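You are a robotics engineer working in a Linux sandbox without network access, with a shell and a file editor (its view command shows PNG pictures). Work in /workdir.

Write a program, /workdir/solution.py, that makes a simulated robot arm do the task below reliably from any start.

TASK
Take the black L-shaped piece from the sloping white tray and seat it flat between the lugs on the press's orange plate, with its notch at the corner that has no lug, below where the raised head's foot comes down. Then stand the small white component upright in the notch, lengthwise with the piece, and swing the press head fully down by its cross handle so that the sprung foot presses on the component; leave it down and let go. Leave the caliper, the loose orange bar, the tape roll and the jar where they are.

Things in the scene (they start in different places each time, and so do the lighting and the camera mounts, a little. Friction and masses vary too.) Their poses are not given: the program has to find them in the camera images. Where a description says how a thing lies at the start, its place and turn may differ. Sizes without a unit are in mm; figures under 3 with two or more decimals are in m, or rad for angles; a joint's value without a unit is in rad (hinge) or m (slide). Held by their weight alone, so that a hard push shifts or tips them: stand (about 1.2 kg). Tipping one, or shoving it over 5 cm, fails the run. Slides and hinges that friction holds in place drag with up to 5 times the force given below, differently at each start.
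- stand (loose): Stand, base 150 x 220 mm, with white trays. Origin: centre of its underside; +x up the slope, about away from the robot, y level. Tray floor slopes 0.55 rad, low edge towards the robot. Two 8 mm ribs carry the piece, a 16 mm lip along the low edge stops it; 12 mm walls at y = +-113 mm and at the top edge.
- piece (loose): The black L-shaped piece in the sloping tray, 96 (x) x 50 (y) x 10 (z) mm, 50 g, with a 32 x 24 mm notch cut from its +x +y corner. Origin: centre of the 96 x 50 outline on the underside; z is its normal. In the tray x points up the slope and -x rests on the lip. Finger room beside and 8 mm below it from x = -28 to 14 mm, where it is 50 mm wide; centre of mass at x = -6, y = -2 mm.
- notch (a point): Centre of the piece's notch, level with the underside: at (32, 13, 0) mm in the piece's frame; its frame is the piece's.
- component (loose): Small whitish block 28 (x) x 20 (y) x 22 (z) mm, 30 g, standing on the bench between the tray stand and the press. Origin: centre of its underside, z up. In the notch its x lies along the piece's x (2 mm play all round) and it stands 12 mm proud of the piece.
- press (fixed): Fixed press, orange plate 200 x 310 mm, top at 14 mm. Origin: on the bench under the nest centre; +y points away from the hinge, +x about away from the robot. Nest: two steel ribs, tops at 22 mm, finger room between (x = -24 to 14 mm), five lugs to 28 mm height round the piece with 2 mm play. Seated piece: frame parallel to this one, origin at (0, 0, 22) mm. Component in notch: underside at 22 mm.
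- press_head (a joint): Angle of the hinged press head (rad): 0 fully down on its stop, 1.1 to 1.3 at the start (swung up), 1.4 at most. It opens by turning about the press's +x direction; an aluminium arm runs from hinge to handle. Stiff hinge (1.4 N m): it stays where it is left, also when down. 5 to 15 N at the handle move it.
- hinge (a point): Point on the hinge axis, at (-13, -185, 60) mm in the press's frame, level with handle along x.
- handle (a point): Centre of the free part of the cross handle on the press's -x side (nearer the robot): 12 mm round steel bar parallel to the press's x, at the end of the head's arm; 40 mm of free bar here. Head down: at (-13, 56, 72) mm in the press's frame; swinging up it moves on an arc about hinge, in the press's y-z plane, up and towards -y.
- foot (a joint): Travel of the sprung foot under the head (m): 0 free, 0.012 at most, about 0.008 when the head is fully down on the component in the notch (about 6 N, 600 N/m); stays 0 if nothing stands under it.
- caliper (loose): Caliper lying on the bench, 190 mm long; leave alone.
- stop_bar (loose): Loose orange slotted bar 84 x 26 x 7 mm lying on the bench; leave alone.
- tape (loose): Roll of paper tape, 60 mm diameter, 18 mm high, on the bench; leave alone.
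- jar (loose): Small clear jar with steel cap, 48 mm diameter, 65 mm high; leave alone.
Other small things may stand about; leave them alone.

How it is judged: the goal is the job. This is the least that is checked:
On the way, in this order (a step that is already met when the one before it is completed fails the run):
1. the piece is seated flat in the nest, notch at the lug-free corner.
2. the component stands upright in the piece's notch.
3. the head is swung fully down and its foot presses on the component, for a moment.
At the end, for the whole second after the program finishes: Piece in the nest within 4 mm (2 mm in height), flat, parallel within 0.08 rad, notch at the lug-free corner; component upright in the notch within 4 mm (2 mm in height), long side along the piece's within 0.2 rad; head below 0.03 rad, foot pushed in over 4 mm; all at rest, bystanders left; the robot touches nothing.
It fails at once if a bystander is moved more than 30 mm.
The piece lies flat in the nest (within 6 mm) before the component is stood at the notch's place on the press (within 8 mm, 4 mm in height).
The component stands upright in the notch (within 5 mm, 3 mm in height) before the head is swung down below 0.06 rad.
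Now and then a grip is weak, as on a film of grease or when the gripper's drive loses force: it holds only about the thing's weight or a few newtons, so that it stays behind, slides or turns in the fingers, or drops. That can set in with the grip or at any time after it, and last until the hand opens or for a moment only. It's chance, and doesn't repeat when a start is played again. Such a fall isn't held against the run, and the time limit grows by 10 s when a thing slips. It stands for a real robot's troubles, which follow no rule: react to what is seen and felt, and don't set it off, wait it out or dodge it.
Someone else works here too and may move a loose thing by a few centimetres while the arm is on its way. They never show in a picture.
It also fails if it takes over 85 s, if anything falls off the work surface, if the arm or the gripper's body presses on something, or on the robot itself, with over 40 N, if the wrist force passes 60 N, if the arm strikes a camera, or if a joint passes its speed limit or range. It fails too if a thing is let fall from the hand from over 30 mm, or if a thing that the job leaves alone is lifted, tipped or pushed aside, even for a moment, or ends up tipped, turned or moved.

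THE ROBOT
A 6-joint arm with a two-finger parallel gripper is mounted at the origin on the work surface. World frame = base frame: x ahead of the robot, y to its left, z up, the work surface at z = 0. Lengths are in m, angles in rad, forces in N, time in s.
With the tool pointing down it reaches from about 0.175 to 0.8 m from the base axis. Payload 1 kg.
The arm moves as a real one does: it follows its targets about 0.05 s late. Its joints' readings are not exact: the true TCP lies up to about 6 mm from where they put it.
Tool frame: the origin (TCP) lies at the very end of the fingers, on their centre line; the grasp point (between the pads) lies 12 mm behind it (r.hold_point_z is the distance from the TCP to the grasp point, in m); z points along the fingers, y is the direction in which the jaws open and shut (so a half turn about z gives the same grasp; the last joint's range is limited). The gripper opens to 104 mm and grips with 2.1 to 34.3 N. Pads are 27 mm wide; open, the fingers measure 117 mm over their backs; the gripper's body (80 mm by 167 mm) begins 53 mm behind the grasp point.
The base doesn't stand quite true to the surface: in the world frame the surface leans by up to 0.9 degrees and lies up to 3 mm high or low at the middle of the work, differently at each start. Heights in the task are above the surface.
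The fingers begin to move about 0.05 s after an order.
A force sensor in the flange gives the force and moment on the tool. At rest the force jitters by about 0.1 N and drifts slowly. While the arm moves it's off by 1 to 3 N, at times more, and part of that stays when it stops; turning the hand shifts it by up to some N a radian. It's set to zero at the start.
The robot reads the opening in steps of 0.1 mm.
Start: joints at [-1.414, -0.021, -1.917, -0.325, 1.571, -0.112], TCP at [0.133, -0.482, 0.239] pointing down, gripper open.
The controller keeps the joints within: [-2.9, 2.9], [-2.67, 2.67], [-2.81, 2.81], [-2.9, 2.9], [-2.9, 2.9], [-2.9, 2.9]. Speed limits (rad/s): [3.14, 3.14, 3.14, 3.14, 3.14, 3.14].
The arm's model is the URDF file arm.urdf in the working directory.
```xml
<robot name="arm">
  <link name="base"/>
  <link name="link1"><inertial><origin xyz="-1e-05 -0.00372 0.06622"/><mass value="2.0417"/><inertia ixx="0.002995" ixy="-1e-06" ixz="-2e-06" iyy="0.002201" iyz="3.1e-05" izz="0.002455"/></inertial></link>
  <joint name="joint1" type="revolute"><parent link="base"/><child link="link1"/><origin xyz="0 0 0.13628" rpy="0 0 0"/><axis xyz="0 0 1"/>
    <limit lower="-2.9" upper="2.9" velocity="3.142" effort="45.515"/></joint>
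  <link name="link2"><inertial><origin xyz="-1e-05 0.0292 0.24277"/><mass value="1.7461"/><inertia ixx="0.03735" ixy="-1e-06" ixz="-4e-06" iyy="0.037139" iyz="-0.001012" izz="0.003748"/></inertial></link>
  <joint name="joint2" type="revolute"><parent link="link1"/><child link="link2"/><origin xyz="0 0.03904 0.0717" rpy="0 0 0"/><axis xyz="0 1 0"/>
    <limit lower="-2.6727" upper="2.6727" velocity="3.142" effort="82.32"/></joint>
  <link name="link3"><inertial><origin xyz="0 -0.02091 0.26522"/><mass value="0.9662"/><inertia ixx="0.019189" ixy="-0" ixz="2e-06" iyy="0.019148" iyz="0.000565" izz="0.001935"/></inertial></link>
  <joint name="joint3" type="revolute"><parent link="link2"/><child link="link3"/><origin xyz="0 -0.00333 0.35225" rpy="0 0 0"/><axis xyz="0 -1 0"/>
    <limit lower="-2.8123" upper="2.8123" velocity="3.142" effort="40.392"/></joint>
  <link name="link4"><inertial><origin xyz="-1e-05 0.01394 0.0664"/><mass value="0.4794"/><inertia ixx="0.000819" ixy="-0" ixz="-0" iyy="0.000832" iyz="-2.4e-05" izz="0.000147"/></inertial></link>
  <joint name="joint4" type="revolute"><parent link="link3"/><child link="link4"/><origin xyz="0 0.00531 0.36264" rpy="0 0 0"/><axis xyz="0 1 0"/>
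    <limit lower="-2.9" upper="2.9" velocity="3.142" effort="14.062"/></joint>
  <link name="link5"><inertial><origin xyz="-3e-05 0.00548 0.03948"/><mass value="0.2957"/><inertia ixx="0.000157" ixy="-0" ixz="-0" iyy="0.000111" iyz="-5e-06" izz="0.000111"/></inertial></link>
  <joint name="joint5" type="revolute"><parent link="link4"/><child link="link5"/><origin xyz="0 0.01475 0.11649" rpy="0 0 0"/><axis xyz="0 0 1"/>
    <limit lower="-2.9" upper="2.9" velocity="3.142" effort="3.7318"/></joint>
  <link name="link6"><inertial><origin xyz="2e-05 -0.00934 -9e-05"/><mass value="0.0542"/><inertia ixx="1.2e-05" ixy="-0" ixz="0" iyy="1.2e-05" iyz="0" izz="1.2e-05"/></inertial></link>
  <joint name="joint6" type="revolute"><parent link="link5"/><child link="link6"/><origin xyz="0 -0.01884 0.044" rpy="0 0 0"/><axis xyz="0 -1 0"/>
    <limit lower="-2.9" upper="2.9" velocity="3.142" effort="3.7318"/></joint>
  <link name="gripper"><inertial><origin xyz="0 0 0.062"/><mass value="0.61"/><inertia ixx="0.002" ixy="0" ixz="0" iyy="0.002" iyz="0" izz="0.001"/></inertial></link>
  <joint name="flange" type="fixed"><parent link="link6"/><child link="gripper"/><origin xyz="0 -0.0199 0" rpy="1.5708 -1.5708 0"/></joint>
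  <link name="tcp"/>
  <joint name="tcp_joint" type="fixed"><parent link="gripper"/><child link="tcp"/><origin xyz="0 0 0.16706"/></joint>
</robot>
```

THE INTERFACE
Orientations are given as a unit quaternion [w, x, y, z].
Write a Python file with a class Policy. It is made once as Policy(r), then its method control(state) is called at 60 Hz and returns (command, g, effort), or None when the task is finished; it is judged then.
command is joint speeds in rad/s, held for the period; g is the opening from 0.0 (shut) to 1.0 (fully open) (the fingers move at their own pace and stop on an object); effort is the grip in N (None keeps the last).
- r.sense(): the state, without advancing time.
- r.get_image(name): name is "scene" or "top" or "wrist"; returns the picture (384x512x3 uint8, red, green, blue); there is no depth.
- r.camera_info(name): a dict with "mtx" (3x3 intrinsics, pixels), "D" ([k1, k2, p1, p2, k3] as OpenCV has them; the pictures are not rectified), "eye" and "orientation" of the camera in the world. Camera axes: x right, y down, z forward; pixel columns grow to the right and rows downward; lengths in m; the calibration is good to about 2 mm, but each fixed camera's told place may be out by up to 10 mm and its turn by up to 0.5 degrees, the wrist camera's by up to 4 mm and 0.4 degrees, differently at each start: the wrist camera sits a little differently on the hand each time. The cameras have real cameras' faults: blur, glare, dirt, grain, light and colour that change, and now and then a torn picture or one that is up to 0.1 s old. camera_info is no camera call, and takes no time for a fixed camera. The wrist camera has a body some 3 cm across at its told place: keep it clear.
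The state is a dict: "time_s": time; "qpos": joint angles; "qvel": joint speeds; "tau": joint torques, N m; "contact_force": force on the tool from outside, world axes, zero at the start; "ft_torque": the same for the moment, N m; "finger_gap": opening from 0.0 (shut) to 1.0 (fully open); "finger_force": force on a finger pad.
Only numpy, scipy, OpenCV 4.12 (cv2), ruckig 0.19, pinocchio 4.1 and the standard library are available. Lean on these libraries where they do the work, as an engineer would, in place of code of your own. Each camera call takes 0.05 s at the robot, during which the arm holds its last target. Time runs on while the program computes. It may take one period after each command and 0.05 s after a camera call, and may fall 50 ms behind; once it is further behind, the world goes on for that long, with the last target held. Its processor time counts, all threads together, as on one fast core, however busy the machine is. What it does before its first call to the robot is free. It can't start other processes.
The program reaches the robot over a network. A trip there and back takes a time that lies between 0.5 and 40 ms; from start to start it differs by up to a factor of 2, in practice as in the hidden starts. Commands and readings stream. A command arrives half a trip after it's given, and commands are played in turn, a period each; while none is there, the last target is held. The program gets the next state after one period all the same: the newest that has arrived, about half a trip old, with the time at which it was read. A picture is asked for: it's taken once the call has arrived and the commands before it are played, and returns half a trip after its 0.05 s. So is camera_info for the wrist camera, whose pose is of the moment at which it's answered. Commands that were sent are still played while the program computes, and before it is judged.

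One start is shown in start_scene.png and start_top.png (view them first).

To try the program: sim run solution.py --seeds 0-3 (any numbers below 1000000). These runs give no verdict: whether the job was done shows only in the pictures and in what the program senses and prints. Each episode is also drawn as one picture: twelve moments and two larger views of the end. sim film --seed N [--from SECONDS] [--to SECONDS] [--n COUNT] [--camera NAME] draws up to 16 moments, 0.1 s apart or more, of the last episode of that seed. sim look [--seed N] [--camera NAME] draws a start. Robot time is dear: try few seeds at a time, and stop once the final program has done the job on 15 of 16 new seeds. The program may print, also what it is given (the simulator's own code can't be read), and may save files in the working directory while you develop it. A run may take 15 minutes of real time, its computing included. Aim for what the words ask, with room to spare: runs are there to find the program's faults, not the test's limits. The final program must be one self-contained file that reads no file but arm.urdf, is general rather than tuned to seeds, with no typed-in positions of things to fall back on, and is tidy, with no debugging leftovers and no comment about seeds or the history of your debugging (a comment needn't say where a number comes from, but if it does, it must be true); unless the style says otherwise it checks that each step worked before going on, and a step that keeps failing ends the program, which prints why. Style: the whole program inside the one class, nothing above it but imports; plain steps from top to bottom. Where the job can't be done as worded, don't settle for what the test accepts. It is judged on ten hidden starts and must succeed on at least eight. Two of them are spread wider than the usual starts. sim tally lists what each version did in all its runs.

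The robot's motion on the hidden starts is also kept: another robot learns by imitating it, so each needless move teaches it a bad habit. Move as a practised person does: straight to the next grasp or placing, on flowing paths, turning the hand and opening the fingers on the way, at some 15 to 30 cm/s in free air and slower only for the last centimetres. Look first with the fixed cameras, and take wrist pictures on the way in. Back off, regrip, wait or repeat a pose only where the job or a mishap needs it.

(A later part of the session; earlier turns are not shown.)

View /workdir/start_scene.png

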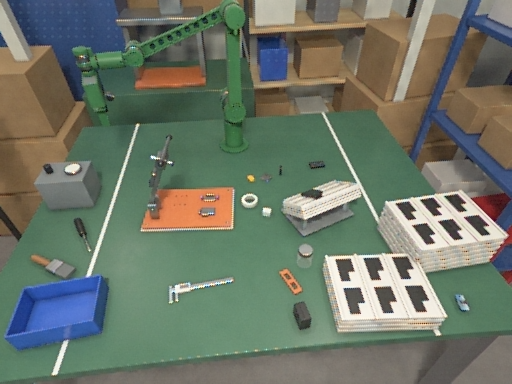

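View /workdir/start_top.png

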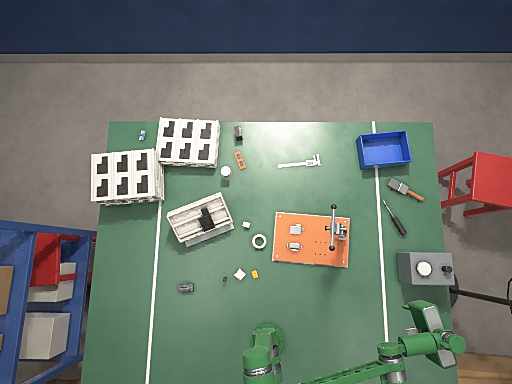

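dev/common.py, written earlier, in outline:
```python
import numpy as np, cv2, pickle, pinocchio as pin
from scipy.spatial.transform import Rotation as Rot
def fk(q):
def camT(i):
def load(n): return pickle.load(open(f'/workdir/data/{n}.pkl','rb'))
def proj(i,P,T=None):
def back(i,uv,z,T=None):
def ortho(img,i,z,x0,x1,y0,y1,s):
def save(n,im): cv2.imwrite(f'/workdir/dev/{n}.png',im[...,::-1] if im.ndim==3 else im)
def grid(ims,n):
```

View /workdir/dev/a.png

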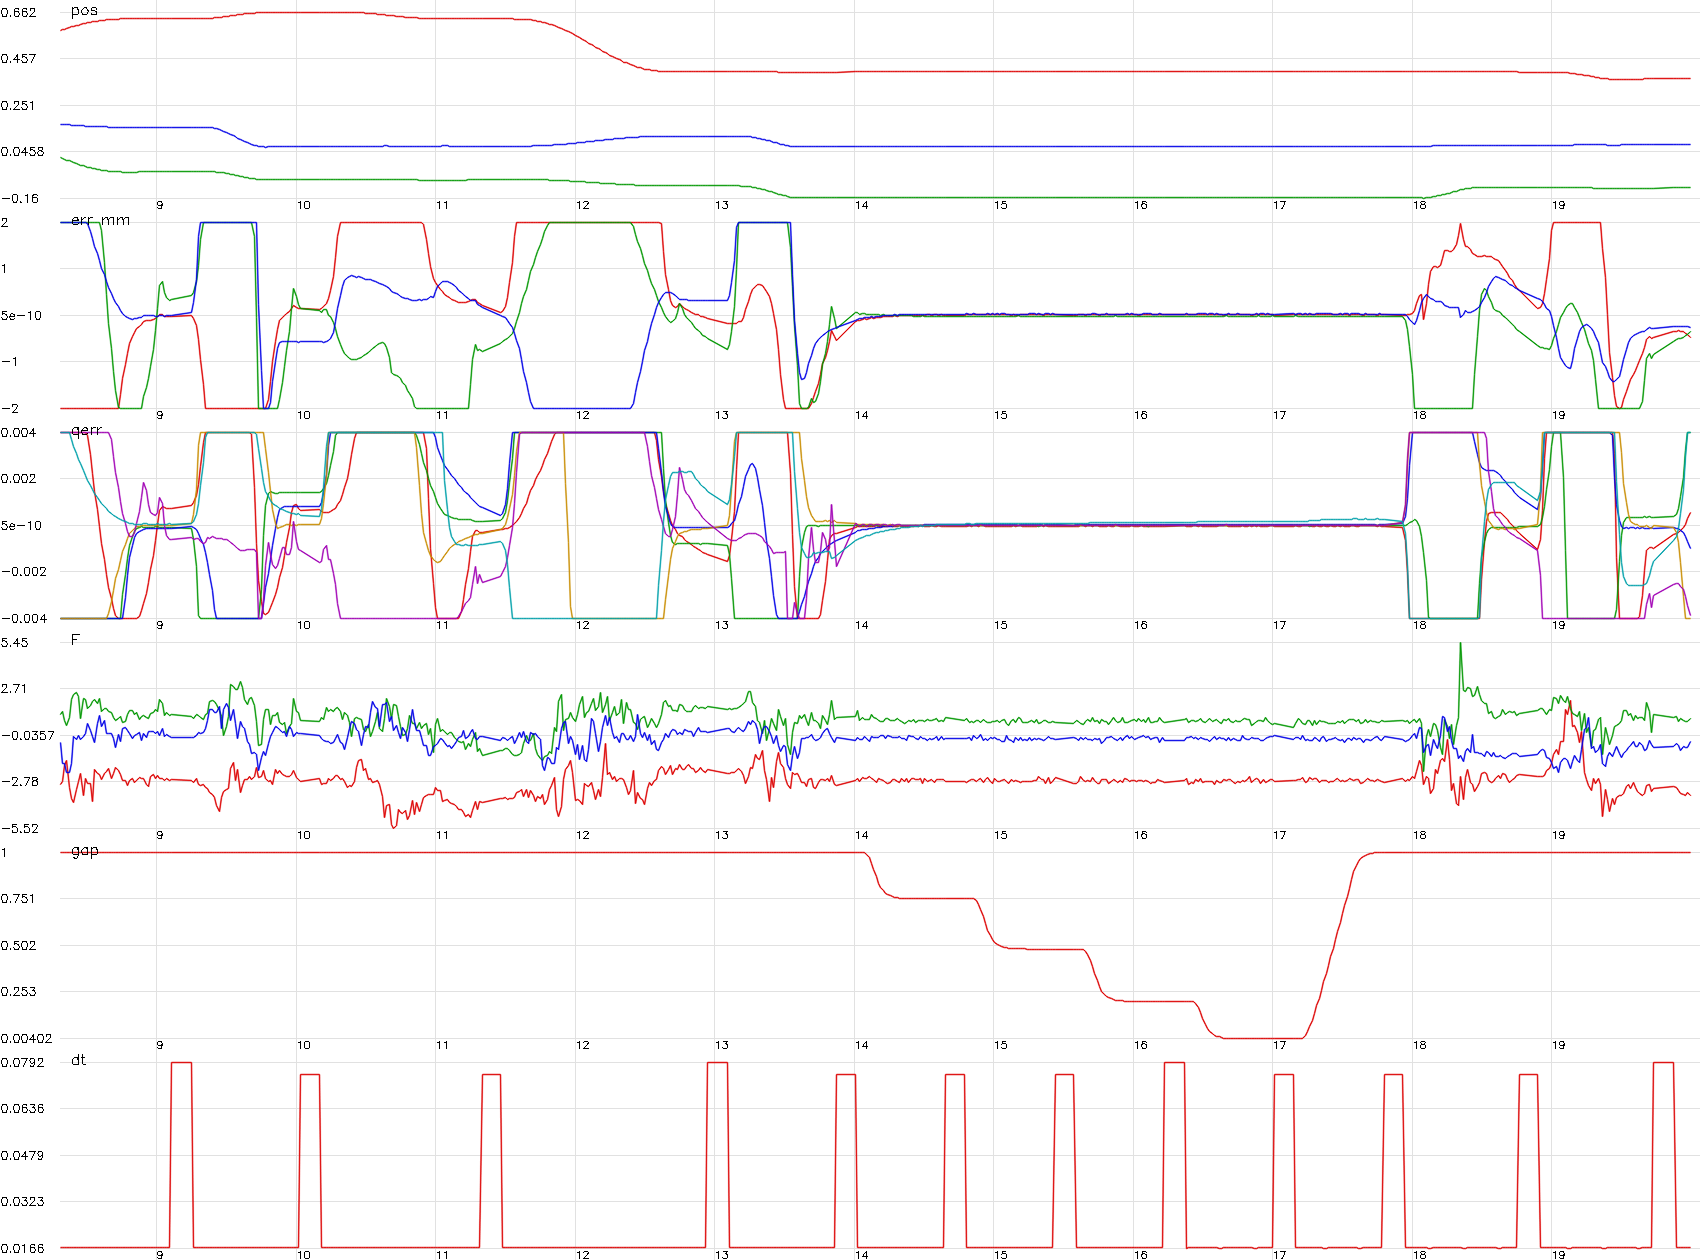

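```bash
cd /workdir; cat > dev/p1.py <<'E'
import itertools
from types import SimpleNamespace

import cv2
import numpy as np
import pinocchio as pin
import ruckig
from scipy.interpolate import BSpline
from scipy.ndimage import maximum_filter
from scipy.spatial.transform import Rotation


class Policy:
    """Seats the piece, stands the component in its notch and swings the press head down.

    Poses are 4x4 matrices in metres; shapes are written in millimetres. The "hand" frame is
    the tool frame turned over, so that a hand pointing straight down is parallel to the world:
    z runs back along the fingers, the jaws move along y and the camera sits on the +x side.
    """

    DT = 1 / 60
    FLIP = np.diag([1.0, -1.0, -1.0, 1.0])
    OPENING = 0.104
    SLOPE = 0.55
    TRIES = 4

    # Mixes of red, green and blue in which a surface stands out from what lies around it.
    DARK = np.float32([[-0.5, -0.2, -0.3]])
    WHITE = np.float32([[0.6, 0.0, 0.4]])
    ORANGE = np.float32([[1.0, -0.65, -0.65]])
    STEEL = np.float32([[-0.3, 0.0, 1.0]])
    ANY = np.eye(3, dtype=np.float32) * 0.7

    def __init__(self, r):
        cv2.setNumThreads(1)
        self.r = r
        self.model = pin.buildModelFromUrdf("arm.urdf")
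        self.data = self.model.createData()
        self.tcp = self.model.getFrameId("tcp")
        self.describe_things()
        self.maps = {}
        self.steps = self.job()

    def control(self, state):
        self.state = state
        try:
            return next(self.steps, None)
        except RuntimeError as why:
            print(f"Stopped: {why}")
            return None

    # ------------------------------------------------------------------ shapes

    def describe_things(self):
        """A shape is a list of (colour mix, convex solids); its outlines are matched to pictures."""
        box, disc = self.box, self.disc
        self.piece_shape = [(self.DARK, [box(-48, 16, -25, 25, 0, 10), box(16, 48, -25, 1, 0, 10)])]
        self.block_shape = [(self.ANY, [box(-14, 14, -10, 10, 0, 22)]), (self.ANY, [box(-14, 14, -10, 10, 22, 22)])]
        self.far_block_shape = [(self.WHITE, [box(-14, 14, -10, 10, 6, 22)])]
        self.tape_shape = [(self.WHITE, [disc(0, 0, 18, 30)]), (self.DARK, [disc(0, 0, 18, 19)])]
        self.jar_shape = [(self.WHITE, [disc(0, 0, 65, 24)])]

        self.plate_shape = [(self.ORANGE, [box(-100, 100, -225, 85, 14, 14)])]
        ribs = [box(14, 48, -23.5, 23.5, 22, 22), box(-44, -24, -22, 22, 22, 22)]
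        lugs = [box(*xy, 28, 28) for xy in ((50, 56, -21, 1), (31, 45, -33, -27), (-56, -50, -15, 15),
                                            (-46, -32, -33, -27), (-46, -32, 27, 33))]
        bolts = [disc(x, y, 16, 5) for x in (-85, 85) for y in (-210, 70)]
        holes = [disc(x, y, 14, 2.7) for x in (-10, -60) for y in (-90, -110, -130)]
        self.press_shape = self.plate_shape + [(self.STEEL, ribs + lugs + bolts), (self.DARK, holes)]

        # The head's frame lies on the hinge axis; it is parallel to the press when the head is down.
        ring = disc(0, 0, 0, 1)[:, :2]
        globe = Rotation.create_group("I").apply([0.2, 0.5, 0.843])
        bar = np.array([[x / 1000, 0.241 + 6 * y, 0.012 + 6 * z] for x in (-38, 102) for y, z in ring])
        balls = [0.0102 * globe + [x / 1000, 0.241, 0.012] for x in (-38, 102)]
        self.handle_shape = [(self.ANY, [bar] + balls)]

        # The tray's frame is that of a piece lying midway between its side walls.
        self.tray_in_stand = self.frame(-0.005, 0, 0.093, pitch=-self.SLOPE)
        self.tray_box = box(-54, 74, -116, 116, -38, 4)
        self.stand_shape = [(self.WHITE, [self.carry(self.tray_in_stand, self.tray_box)])]

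    def hand_solids(self, gap):
        """What hides the wrist camera's view: the body, the nearer finger and the farther one."""
        solids = [self.box(-25, 27, -90, 90, 90, 100)]
        for s in (-1, 1):
            y = s * gap * 500
            solids += [self.box(-13, 14, y + 2 * s, y + 35 * s, 64, 80),
                       np.vstack([self.box(-13, 13, y, y + 6.5 * s, 1, 42), self.box(-13, 13, y + 3 * s, y + 11 * s, 64, 64)])]
        return solids

    @staticmethod
    def box(x0, x1, y0, y1, z0, z1):
        return np.array(list(itertools.product((x0, x1), (y0, y1), (z0, z1)))) / 1000

    @staticmethod
    def disc(x, y, z, radius):
        a = np.linspace(0, 2 * np.pi, 16, endpoint=False)
        return np.c_[x + radius * np.cos(a), y + radius * np.sin(a), np.full(16, z)] / 1000

    @staticmethod
    def frame(x=0.0, y=0.0, z=0.0, yaw=0.0, pitch=0.0, roll=0.0):
        pose = np.eye(4)
        pose[:3, :3] = pin.rpy.rpyToMatrix(roll, pitch, yaw)
        pose[:3, 3] = x, y, z
        return pose

    @staticmethod
    def coords(pose):
        """x, y, z, yaw, pitch, roll of a pose."""
        return np.r_[pose[:3, 3], pin.rpy.matrixToRpy(pose[:3, :3])[::-1]]

    def offset(self, base, pose):
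        return self.coords(np.linalg.inv(base) @ pose)

    @staticmethod
    def carry(pose, points):
        return points @ pose[:3, :3].T + pose[:3, 3]

    # ------------------------------------------------------------------ vision

    def picture(self, name):
        """A rectified picture and its noise level."""
        image, info = self.r.get_image(name), self.lens[name]
        matrix = np.array(info["mtx"])
        if name not in self.maps:
            self.maps[name] = cv2.initUndistortRectifyMap(matrix, np.array(info["D"]), None, matrix,
                                                          image.shape[1::-1], cv2.CV_32FC1)
        image = cv2.remap(image, *self.maps[name], cv2.INTER_LINEAR, borderMode=cv2.BORDER_REPLICATE)
        rgb = cv2.GaussianBlur(image.astype(np.float32), (0, 0), 0.6)
        noise = 1.5 * np.median(np.abs(rgb[::8, 2::8] - rgb[::8, ::8]))
        return SimpleNamespace(rgb=rgb, noise=noise, matrix=matrix, pose=self.told_pose(info), cover=[])

    @staticmethod
    def told_pose(info):
        pose = np.eye(4)
        pose[:3, :3] = Rotation.from_quat(info["orientation"], scalar_first=True).as_matrix()
        pose[:3, 3] = info["eye"]
        return pose

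    @staticmethod
    def projector(view, pose):
        return view.matrix @ (np.linalg.inv(view.pose) @ pose)[:3]

    @staticmethod
    def project(projector, points):
        h = points @ projector[:, :3].T + projector[:, 3]
        return h[..., :2] / np.maximum(h[..., 2:], 0.02)

    def sides(self, projector, solid):
        """The sides of a solid's outline: end points in space, start pixels, lengths, outward normals."""
        uv = self.project(projector, solid)
        if len(solid) == 2:
            a, b = [0], [1]
        else:
            a = cv2.convexHull(uv.astype(np.float32), returnPoints=False).ravel()
            b = np.roll(a, -1)
        along = uv[b] - uv[a]
        length = np.linalg.norm(along, axis=1) + 1e-9
        return solid[a], solid[b], uv[a], length, along[:, ::-1] * [1, -1] / length[:, None]

    @staticmethod
    def within(sides, uv, margin):
        _, _, start, _, normal = sides
        return (uv @ normal.T - (start * normal).sum(1) < margin).all(1)

    def outline(self, projector, solids, step):
        """Points every few pixels along the solids' joint outline, and its normals in the picture."""
        hulls = [self.sides(projector, solid) for solid in solids]
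        points, normals = [], []
        for a, b, _, length, normal in hulls:
            ends = np.cumsum(length)
            count = max(4, int(ends[-1] / step))
            s = (np.arange(count) + 0.5) * ends[-1] / count
            k = np.searchsorted(ends, s)
            points.append(b[k] + (a[k] - b[k]) * ((ends[k] - s) / length[k])[:, None])
            normals.append(normal[k])
        points, normals = np.vstack(points), np.vstack(normals)
        beside = self.project(projector, points) + 1.5 * normals
        free = np.ones(len(points), bool)
        for hull in hulls:
            if len(hull[0]) > 2:
                free &= ~self.within(hull, beside, 0)
        return points[free], normals[free]

    def hiding(self, view, pose, solids):
        """The view, with these solids in front of whatever is looked for."""
        projector = self.projector(view, pose)
        return SimpleNamespace(**{**vars(view), "cover": view.cover + [self.sides(projector, s) for s in solids]})

    @staticmethod
    def contrast(view, mix, inner, outer):
        """How much more the inner pixels stand out than the outer ones."""
        inner, outer = (cv2.remap(view.rgb, uv.astype(np.float32), None, cv2.INTER_LINEAR,
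                                  borderMode=cv2.BORDER_REPLICATE) for uv in (inner, outer))
        step = cv2.transform(inner - outer, mix)
        return step if len(mix) == 1 else np.sqrt(cv2.transform(step * step, np.ones((1, 3))))

    def search(self, views, shape, centre, span, cell, turns=(0.0,), count=3):
        """The likeliest poses on a grid in centre's x-y plane, the best first."""
        xs, ys = (cell * np.arange(-round(s / cell), round(s / cell) + 1) for s in span)
        shifts = np.float32(list(itertools.product(xs, ys)))
        score = np.zeros((len(turns), len(shifts)))
        for view, (k, turn) in itertools.product(views, enumerate(turns)):
            flat, turned = self.projector(view, centre), self.projector(view, centre @ self.frame(yaw=turn))
            width = max(1.2, 0.9 * cell * view.matrix[0, 0] / flat[2, 3])
            moved = (shifts @ flat[:, :2].T).astype(np.float32)
            found = []
            for mix, solids in shape:
                points, normals = self.outline(turned, solids, 2.5 * width)
                h = (points @ turned[:, :3].T + turned[:, 3]).astype(np.float32)
                depth = h[:, 2:] + moved[:, 2]
                uv = cv2.merge([(h[:, i:i + 1] + moved[:, i]) / depth for i in (0, 1)])
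                across = np.float32(width * normals[:, None])
                step = self.contrast(view, mix, uv - across, uv + across)
                found.append(step / (np.abs(step) + np.float32(15 + 2 * view.noise)))
            score[k] += np.vstack(found).mean(0)
        grid = score.reshape(len(turns), len(xs), len(ys))
        peaks = np.flatnonzero(grid == maximum_filter(grid, 3))
        best = peaks[np.argsort(-score.flat[peaks])[:count]]
        return [centre @ self.frame(*shifts[i], yaw=turns[k]) for k, i in zip(*np.unravel_index(best, score.shape))]

    def edges(self, view, mix, solids, pose, reach):
        """For each visible outline point: how far out its edge lies (pixels), how strong it is,
        and how the point moves with the pose. Also the number of points, hidden ones included."""
        projector = self.projector(view, pose)
        points, normals = self.outline(projector, solids, 3.0)
        uv, total = self.project(projector, points), len(points)
        seen = ((uv > 4) & (uv < np.array(view.rgb.shape[1::-1]) - 5)).all(1)
        for hull in view.cover:
            seen &= ~self.within(hull, uv, 2.5)
        if not seen.any():
            return np.zeros(0), np.zeros(0), np.zeros((0, 6)), total
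        points, normals, uv = points[seen], normals[seen], uv[seen]
        s = np.arange(-reach - 0.5, reach + 0.6, 0.5)
        line = uv[:, None] + normals[:, None] * s[:, None]
        step = self.contrast(view, mix, line - 0.8 * normals[:, None], line + 0.8 * normals[:, None])
        k, rows = (step * (1 - 0.4 * (s / s[-1]) ** 2))[:, 1:-1].argmax(1) + 1, np.arange(len(uv))
        before, peak, after = step[rows, k - 1], step[rows, k], step[rows, k + 1]
        gap = s[k] + np.clip(0.25 * (after - before) / np.maximum(2 * peak - before - after, 1e-6), -0.5, 0.5)
        depth = points @ projector[2, :3] + projector[2, 3]
        slope = (normals @ projector[:2, :3] - (normals * uv).sum(1)[:, None] * projector[2, :3]) / depth[:, None]
        return gap, peak / (4 + 2 * view.noise), np.c_[slope, np.cross(points, slope)], total

    def fit(self, views, shape, guess, spread, reach=6):
        """Pulls the shape's outline onto the pictures' edges. spread is the guess's uncertainty along
        and about its own axes. Returns the pose and the share of the outline that lies on an edge."""
        pose, stiffness = guess, 1 / np.r_[spread, 0.3] ** 2
        for reach in (reach, max(reach // 2, 3), max(reach // 4, 3), 2, 2):
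            parts = [self.edges(view, mix, solids, pose, reach) for view in views for mix, solids in shape]
            gap, strength, jacobian = (np.concatenate([part[i] for part in parts]) for i in range(3))
            jacobian = np.c_[jacobian, np.ones(len(gap))]  # the last unknown: blur fattens the outline
            strayed = np.r_[pin.log6(np.linalg.inv(guess) @ pose).vector, 0]
            miss = gap
            for scale in (reach, reach / 2, reach / 3, reach / 3):
                weighted = jacobian.T * np.clip(strength, 0, 1) ** 2 / (1 + (miss / scale) ** 2) ** 2
                change = np.linalg.solve(weighted @ jacobian + np.diag(stiffness), weighted @ gap - stiffness * strayed)
                miss = gap - jacobian @ change
            pose = pose @ pin.exp6(change[:6]).homogeneous
        expected = max(len(gap), 0.5 * min(sum(part[3] for part in parts), 200))
        return pose, ((np.abs(miss) < 0.9) & (strength > 1)).sum() / expected

    def best_fit(self, views, shape, guesses, spread, reach=6):
        return max((self.fit(views, shape, guess, spread, reach) for guess in guesses), key=lambda found: found[1])
E
cat > dev/t1.py <<'E'
import sys,time,os; os.chdir('/workdir'); sys.path.insert(0,'dev')
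from common import *; from p1 import Policy
Policy.job=lambda s:None
class R:
    def __init__(s,d): s.d=d; s.n=0
    def get_image(s,n): return s.d[n][0]
    def camera_info(s,n): return s.d[n+'_i']
def mk(k):
    d=load(f'st{k}'); p=Policy(R(d)); p.lens={n:d[n+'_i'] for n in('top','scene','wrist')}; p.state=d['st']; return p,d
def draw(p,v,items,f=2,g=.8):
    im=cv2.resize((255*(v.rgb.clip(0,255)/255)**g).astype('u1'),None,fx=f,fy=f,interpolation=cv2.INTER_CUBIC)
    for j,(shape,T) in enumerate(items):
        for mix,solids in shape:
            for s in solids:
                h=cv2.convexHull(((p.project(p.projector(v,T),s)+.5)*f-.5).astype('f4')); cv2.polylines(im,[(h*16).astype('i4')],True,[(255,0,0),(0,0,255),(255,255,0),(255,0,255),(0,255,255)][j%5],1,cv2.LINE_AA,4)
    return im
if __name__=='__main__':
  A=[];B=[]
  for k in range(24):
    p,d=mk(k); t=time.process_time(); V=[p.picture('top'),p.picture('scene')]
    F=p.frame; flat=[.02,.02,.003,.003,.003,.1]
    g=p.search(V,p.plate_shape,F(.5,0),(.3,.55),.02,np.arange(-.6,.61,.12),2); press,q1=p.best_fit(V,p.plate_shape,g,flat); t1=time.process_time()
    g=p.search(V,p.stand_shape,F(.5,0),(.3,.55),.016,np.arange(-.6,1.01,.12),4); r=[p.fit(V,p.stand_shape,x,flat) for x in g]; stand,q2=max(r,key=lambda x:x[1]); t2=time.process_time()
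    mid=(press[:3,3]+stand[:3,3])/2; mid[2]=0
    g=p.search(V,p.tape_shape,F(*mid),(.25,.25),.008,count=1); tape,q3=p.best_fit(V,p.tape_shape,g,flat,3)
    g=p.search(V,p.jar_shape,F(*mid),(.4,.35),.008,count=1); jar,q4=p.best_fit(V,p.jar_shape,g,flat,3)
    g=p.search(V,p.far_block_shape,F(*mid),(.3,.2),.005,np.arange(4)*np.pi/4,count=4); r2=[p.fit(V,p.far_block_shape,x,[.01,.01,.003,.003,.003,.4],3) for x in g]; t3=time.process_time()
    print(k,np.round([t1-t,t2-t1,t3-t2],2),np.round([v.noise for v in V],1),'press',p.coords(press)[:4].round(3),round(q1,2),'stand',p.coords(stand)[:4].round(3),[round(float(x[1]),2) for x in r],round(q3,2),round(q4,2),[(*p.coords(x[0])[:2].round(2).tolist(),round(float(x[1]),2)) for x in r2])
    it=[(p.stand_shape,stand),(p.plate_shape,press),(p.tape_shape,tape),(p.far_block_shape,g[0]),(p.jar_shape,jar)]
    A.append(draw(p,V[0],it)[240:580,270:770]); B.append(draw(p,V[1],it)[280:620,260:760])
  save('a',grid(A,4)); save('b',grid(B,4))
E
OMP_NUM_THREADS=1 python dev/t1.py
```

View /workdir/dev/b.png

```text
0 [0.43 0.34 0.28] [1.7 1.7] press [ 0.567 -0.094 -0.011 -0.003] 0.56 stand [0.528 0.225 0.004 0.485] [0.52, 0.31, 0.39, 0.33] 0.67 0.33 [(0.61, 0.08, 0.65), (0.72, 0.27, 0.56), (0.61, 0.08, 0.41), (0.63, 0.26, 0.35)]
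1 [0.29 0.36 0.27] [1.5 5.3] press [ 0.506 -0.124  0.011 -0.113] 0.73 stand [ 0.771  0.348  0.005 -0.046] [0.39, 0.44, 0.19, 0.2] 0.52 0.41 [(0.77, 0.26, 0.44), (0.81, 0.26, 0.42), (0.41, 0.03, 0.44), (0.76, 0.26, 0.32)]
2 [0.24 0.4  0.3 ] [7.8 1.7] press [ 0.552 -0.189 -0.001  0.057] 0.69 stand [0.535 0.243 0.005 0.143] [0.73, 0.49, 0.4, 0.54] 0.71 0.38 [(0.37, -0.01, 0.38), (0.27, 0.06, 0.53), (0.4, 0.01, 0.5), (0.38, 0.02, 0.4)]
3 [0.3  0.34 0.25] [1.8 1.8] press [ 0.565 -0.152  0.001 -0.048] 0.61 stand [ 0.463  0.233 -0.004  0.151] [0.57, 0.28, 0.47, 0.5] 0.8 0.84 [(0.7, 0.02, 0.61), (0.25, 0.11, 0.75), (0.25, 0.11, 0.5), (0.7, 0.02, 0.39)]
4 [0.29 0.38 0.29] [2.8 1.4] press [ 0.478 -0.131 -0.012  0.168] 0.79 stand [ 0.504  0.316 -0.005  0.336] [0.71, 0.46, 0.5, 0.4] 0.64 0.76 [(0.51, 0.09, 0.56), (0.27, 0.05, 0.4), (0.49, 0.28, 0.62), (0.39, 0.03, 0.53)]
5 [0.26 0.37 0.3 ] [1.6 6.1] press [ 0.508 -0.241 -0.006  0.133] 0.65 stand [ 0.595  0.24  -0.     0.218] [0.66, 0.44, 0.22, 0.43] 0.74 0.92 [(0.58, 0.05, 0.65), (0.26, 0.06, 0.5), (0.37, -0.02, 0.67), (0.26, 0.11, 0.5)]
6 [0.33 0.38 0.31] [8.8 3.6] press [ 0.528 -0.192 -0.006  0.113] 0.88 stand [ 0.379  0.362 -0.006  0.261] [0.48, 0.47, 0.33, 0.42] 1.0 0.76 [(0.64, 0.08, 0.72), (0.26, 0.12, 0.62), (0.34, -0.03, 0.38), (0.36, -0.04, 0.33)]
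7 [0.26 0.36 0.29] [1.5 1.3] press [ 0.392 -0.154  0.001  0.032] 0.62 stand [0.478 0.248 0.002 0.196] [0.66, 0.33, 0.55, 0.48] 0.6 0.41 [(0.64, -0.07, 0.56), (0.39, 0.01, 0.56), (0.65, -0.07, 0.5), (0.26, 0.05, 0.44)]
8 [0.23 0.29 0.31] [2.1 2.4] press [ 0.463 -0.214 -0.004 -0.027] 0.73 stand [ 0.459  0.312 -0.008  0.409] [0.7, 0.28, 0.33, 0.31] 0.59 0.42 [(0.47, 0.01, 0.75), (0.38, -0.03, 0.47), (0.36, 0.01, 0.31), (0.37, 0.01, 0.6)]
9 [0.24 0.32 0.24] [11.4  2.2] press [ 0.466 -0.271  0.005  0.104] 0.71 stand [0.54  0.189 0.008 0.42 ] [0.58, 0.49, 0.5, 0.44] 0.78 0.58 [(0.34, -0.02, 0.47), (0.34, 0.02, 0.6), (0.26, 0.13, 0.69), (0.73, -0.17, 0.58)]
10 [0.28 0.37 0.29] [3.3 1.8] press [ 0.524 -0.212 -0.007  0.153] 0.63 stand [ 0.437  0.265 -0.006  0.156] [0.57, 0.43, 0.55, 0.45] 0.74 0.65 [(0.47, -0.01, 0.62), (0.47, -0.01, 0.56), (0.39, 0.04, 0.5), (0.39, 0.03, 0.5)]
11 [0.26 0.32 0.27] [1.6 1.6] press [ 0.419 -0.245 -0.005  0.104] 0.6 stand [ 0.344  0.281 -0.005  0.112] [0.56, 0.31, 0.44, 0.35] 0.62 0.46 [(0.61, -0.01, 0.59), (0.29, 0.21, 0.65), (0.39, 0.02, 0.31), (0.38, -0.03, 0.44)]
12 [0.28 0.37 0.31] [3.1 1.3] press [ 0.465 -0.129 -0.011 -0.016] 0.81 stand [ 0.478 -0.155 -0.003 -0.016] [0.44, 0.52, 0.49, 0.45] 0.59 0.5 [(0.63, 0.03, 0.59), (0.43, 0.05, 0.44), (0.77, -0.15, 0.53), (0.41, 0.06, 0.44)]
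13 [0.3  0.4  0.32] [7.7 2.3] press [ 0.582 -0.103  0.005 -0.029] 0.78 stand [ 0.587 -0.131  0.006 -0.033] [0.48, 0.28, 0.48, 0.52] 0.82 0.52 [(0.81, -0.15, 0.63), (0.4, 0.0, 0.4), (0.69, 0.06, 0.5), (0.39, 0.04, 0.53)]
14 [0.29 0.35 0.31] [3.2 6.3] press [ 0.555 -0.131 -0.006  0.012] 0.86 stand [ 0.446  0.212 -0.005  0.455] [0.81, 0.49, 0.16, 0.5] 0.82 0.81 [(0.65, 0.02, 0.89), (0.65, 0.02, 0.53), (0.38, -0.0, 0.47), (0.27, 0.06, 0.47)]
15 [0.31 0.41 0.3 ] [2.5 1.3] press [ 0.466 -0.083 -0.01   0.144] 0.97 stand [ 0.545  0.274 -0.005  0.125] [0.77, 0.3, 0.45, 0.41] 0.87 0.69 [(0.63, 0.03, 0.67), (0.29, -0.03, 0.53), (0.28, -0.07, 0.6), (0.27, -0.03, 0.47)]
16 [0.32 0.39 0.3 ] [8.  1.4] press [ 0.471 -0.114 -0.011  0.172] 0.62 stand [ 0.382  0.387 -0.008  0.237] [0.66, 0.34, 0.31, 0.45] 0.56 0.57 [(0.4, 0.15, 0.31), (0.42, 0.02, 0.31), (0.4, 0.04, 0.44), (0.68, 0.22, 0.44)]
17 [0.24 0.29 0.23] [1.7 1.9] press [ 0.419 -0.134 -0.012 -0.158] 0.65 stand [ 0.4    0.237 -0.003  0.246] [0.54, 0.4, 0.28, 0.26] 0.59 0.65 [(0.65, 0.0, 0.44), (0.65, 0.0, 0.47), (0.36, 0.03, 0.44), (0.38, 0.01, 0.4)]
18 [0.22 0.34 0.25] [2.3 1.5] press [ 0.425 -0.255 -0.009 -0.166] 0.75 stand [ 0.468  0.355 -0.007  0.131] [0.61, 0.43, 0.17, 0.38] 0.87 0.69 [(0.5, -0.05, 0.53), (0.37, -0.01, 0.44), (0.4, 0.02, 0.56), (0.39, -0.01, 0.5)]
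19 [0.27 0.32 0.3 ] [1.4 2.3] press [ 0.513 -0.176  0.008  0.055] 0.75 stand [ 0.391  0.391 -0.002  0.129] [0.73, 0.45, 0.53, 0.46] 0.57 0.38 [(0.27, 0.06, 0.44), (0.42, 0.02, 0.44), (0.44, -0.01, 0.56), (0.27, 0.12, 0.5)]
20 [0.22 0.3  0.24] [3.1 1.7] press [ 0.503 -0.184 -0.005  0.112] 0.7 stand [ 0.466  0.294 -0.005  0.355] [0.51, 0.49, 0.39, 0.33] 0.72 0.73 [(0.59, -0.02, 0.59), (0.59, -0.03, 0.59), (0.43, 0.05, 0.62), (0.27, 0.05, 0.33)]
21 [0.22 0.3  0.23] [1.8 1.1] press [ 0.508 -0.117  0.008  0.076] 0.7 stand [0.563 0.187 0.009 0.13 ] [0.69, 0.52, 0.37, 0.33] 0.58 0.54 [(0.67, -0.0, 0.56), (0.66, -0.01, 0.33), (0.27, 0.06, 0.44), (0.4, 0.04, 0.44)]
22 [0.2  0.28 0.24] [1.3 1.4] press [ 0.382 -0.181 -0.001 -0.039] 0.8 stand [ 0.584  0.262 -0.001  0.139] [0.66, 0.44, 0.53, 0.33] 0.66 0.33 [(0.26, 0.05, 0.47), (0.37, 0.06, 0.44), (0.59, -0.02, 0.35), (0.59, -0.02, 0.41)]
23 [0.22 0.3  0.24] [1.5 1.5] press [ 0.539 -0.159 -0.002  0.106] 0.7 stand [ 0.517  0.272 -0.005  0.357] [0.73, 0.73, 0.62, 0.56] 0.67 0.62 [(0.35, 0.01, 0.5), (0.72, -0.14, 0.67), (0.61, 0.03, 0.47), (0.26, 0.06, 0.56)]
```

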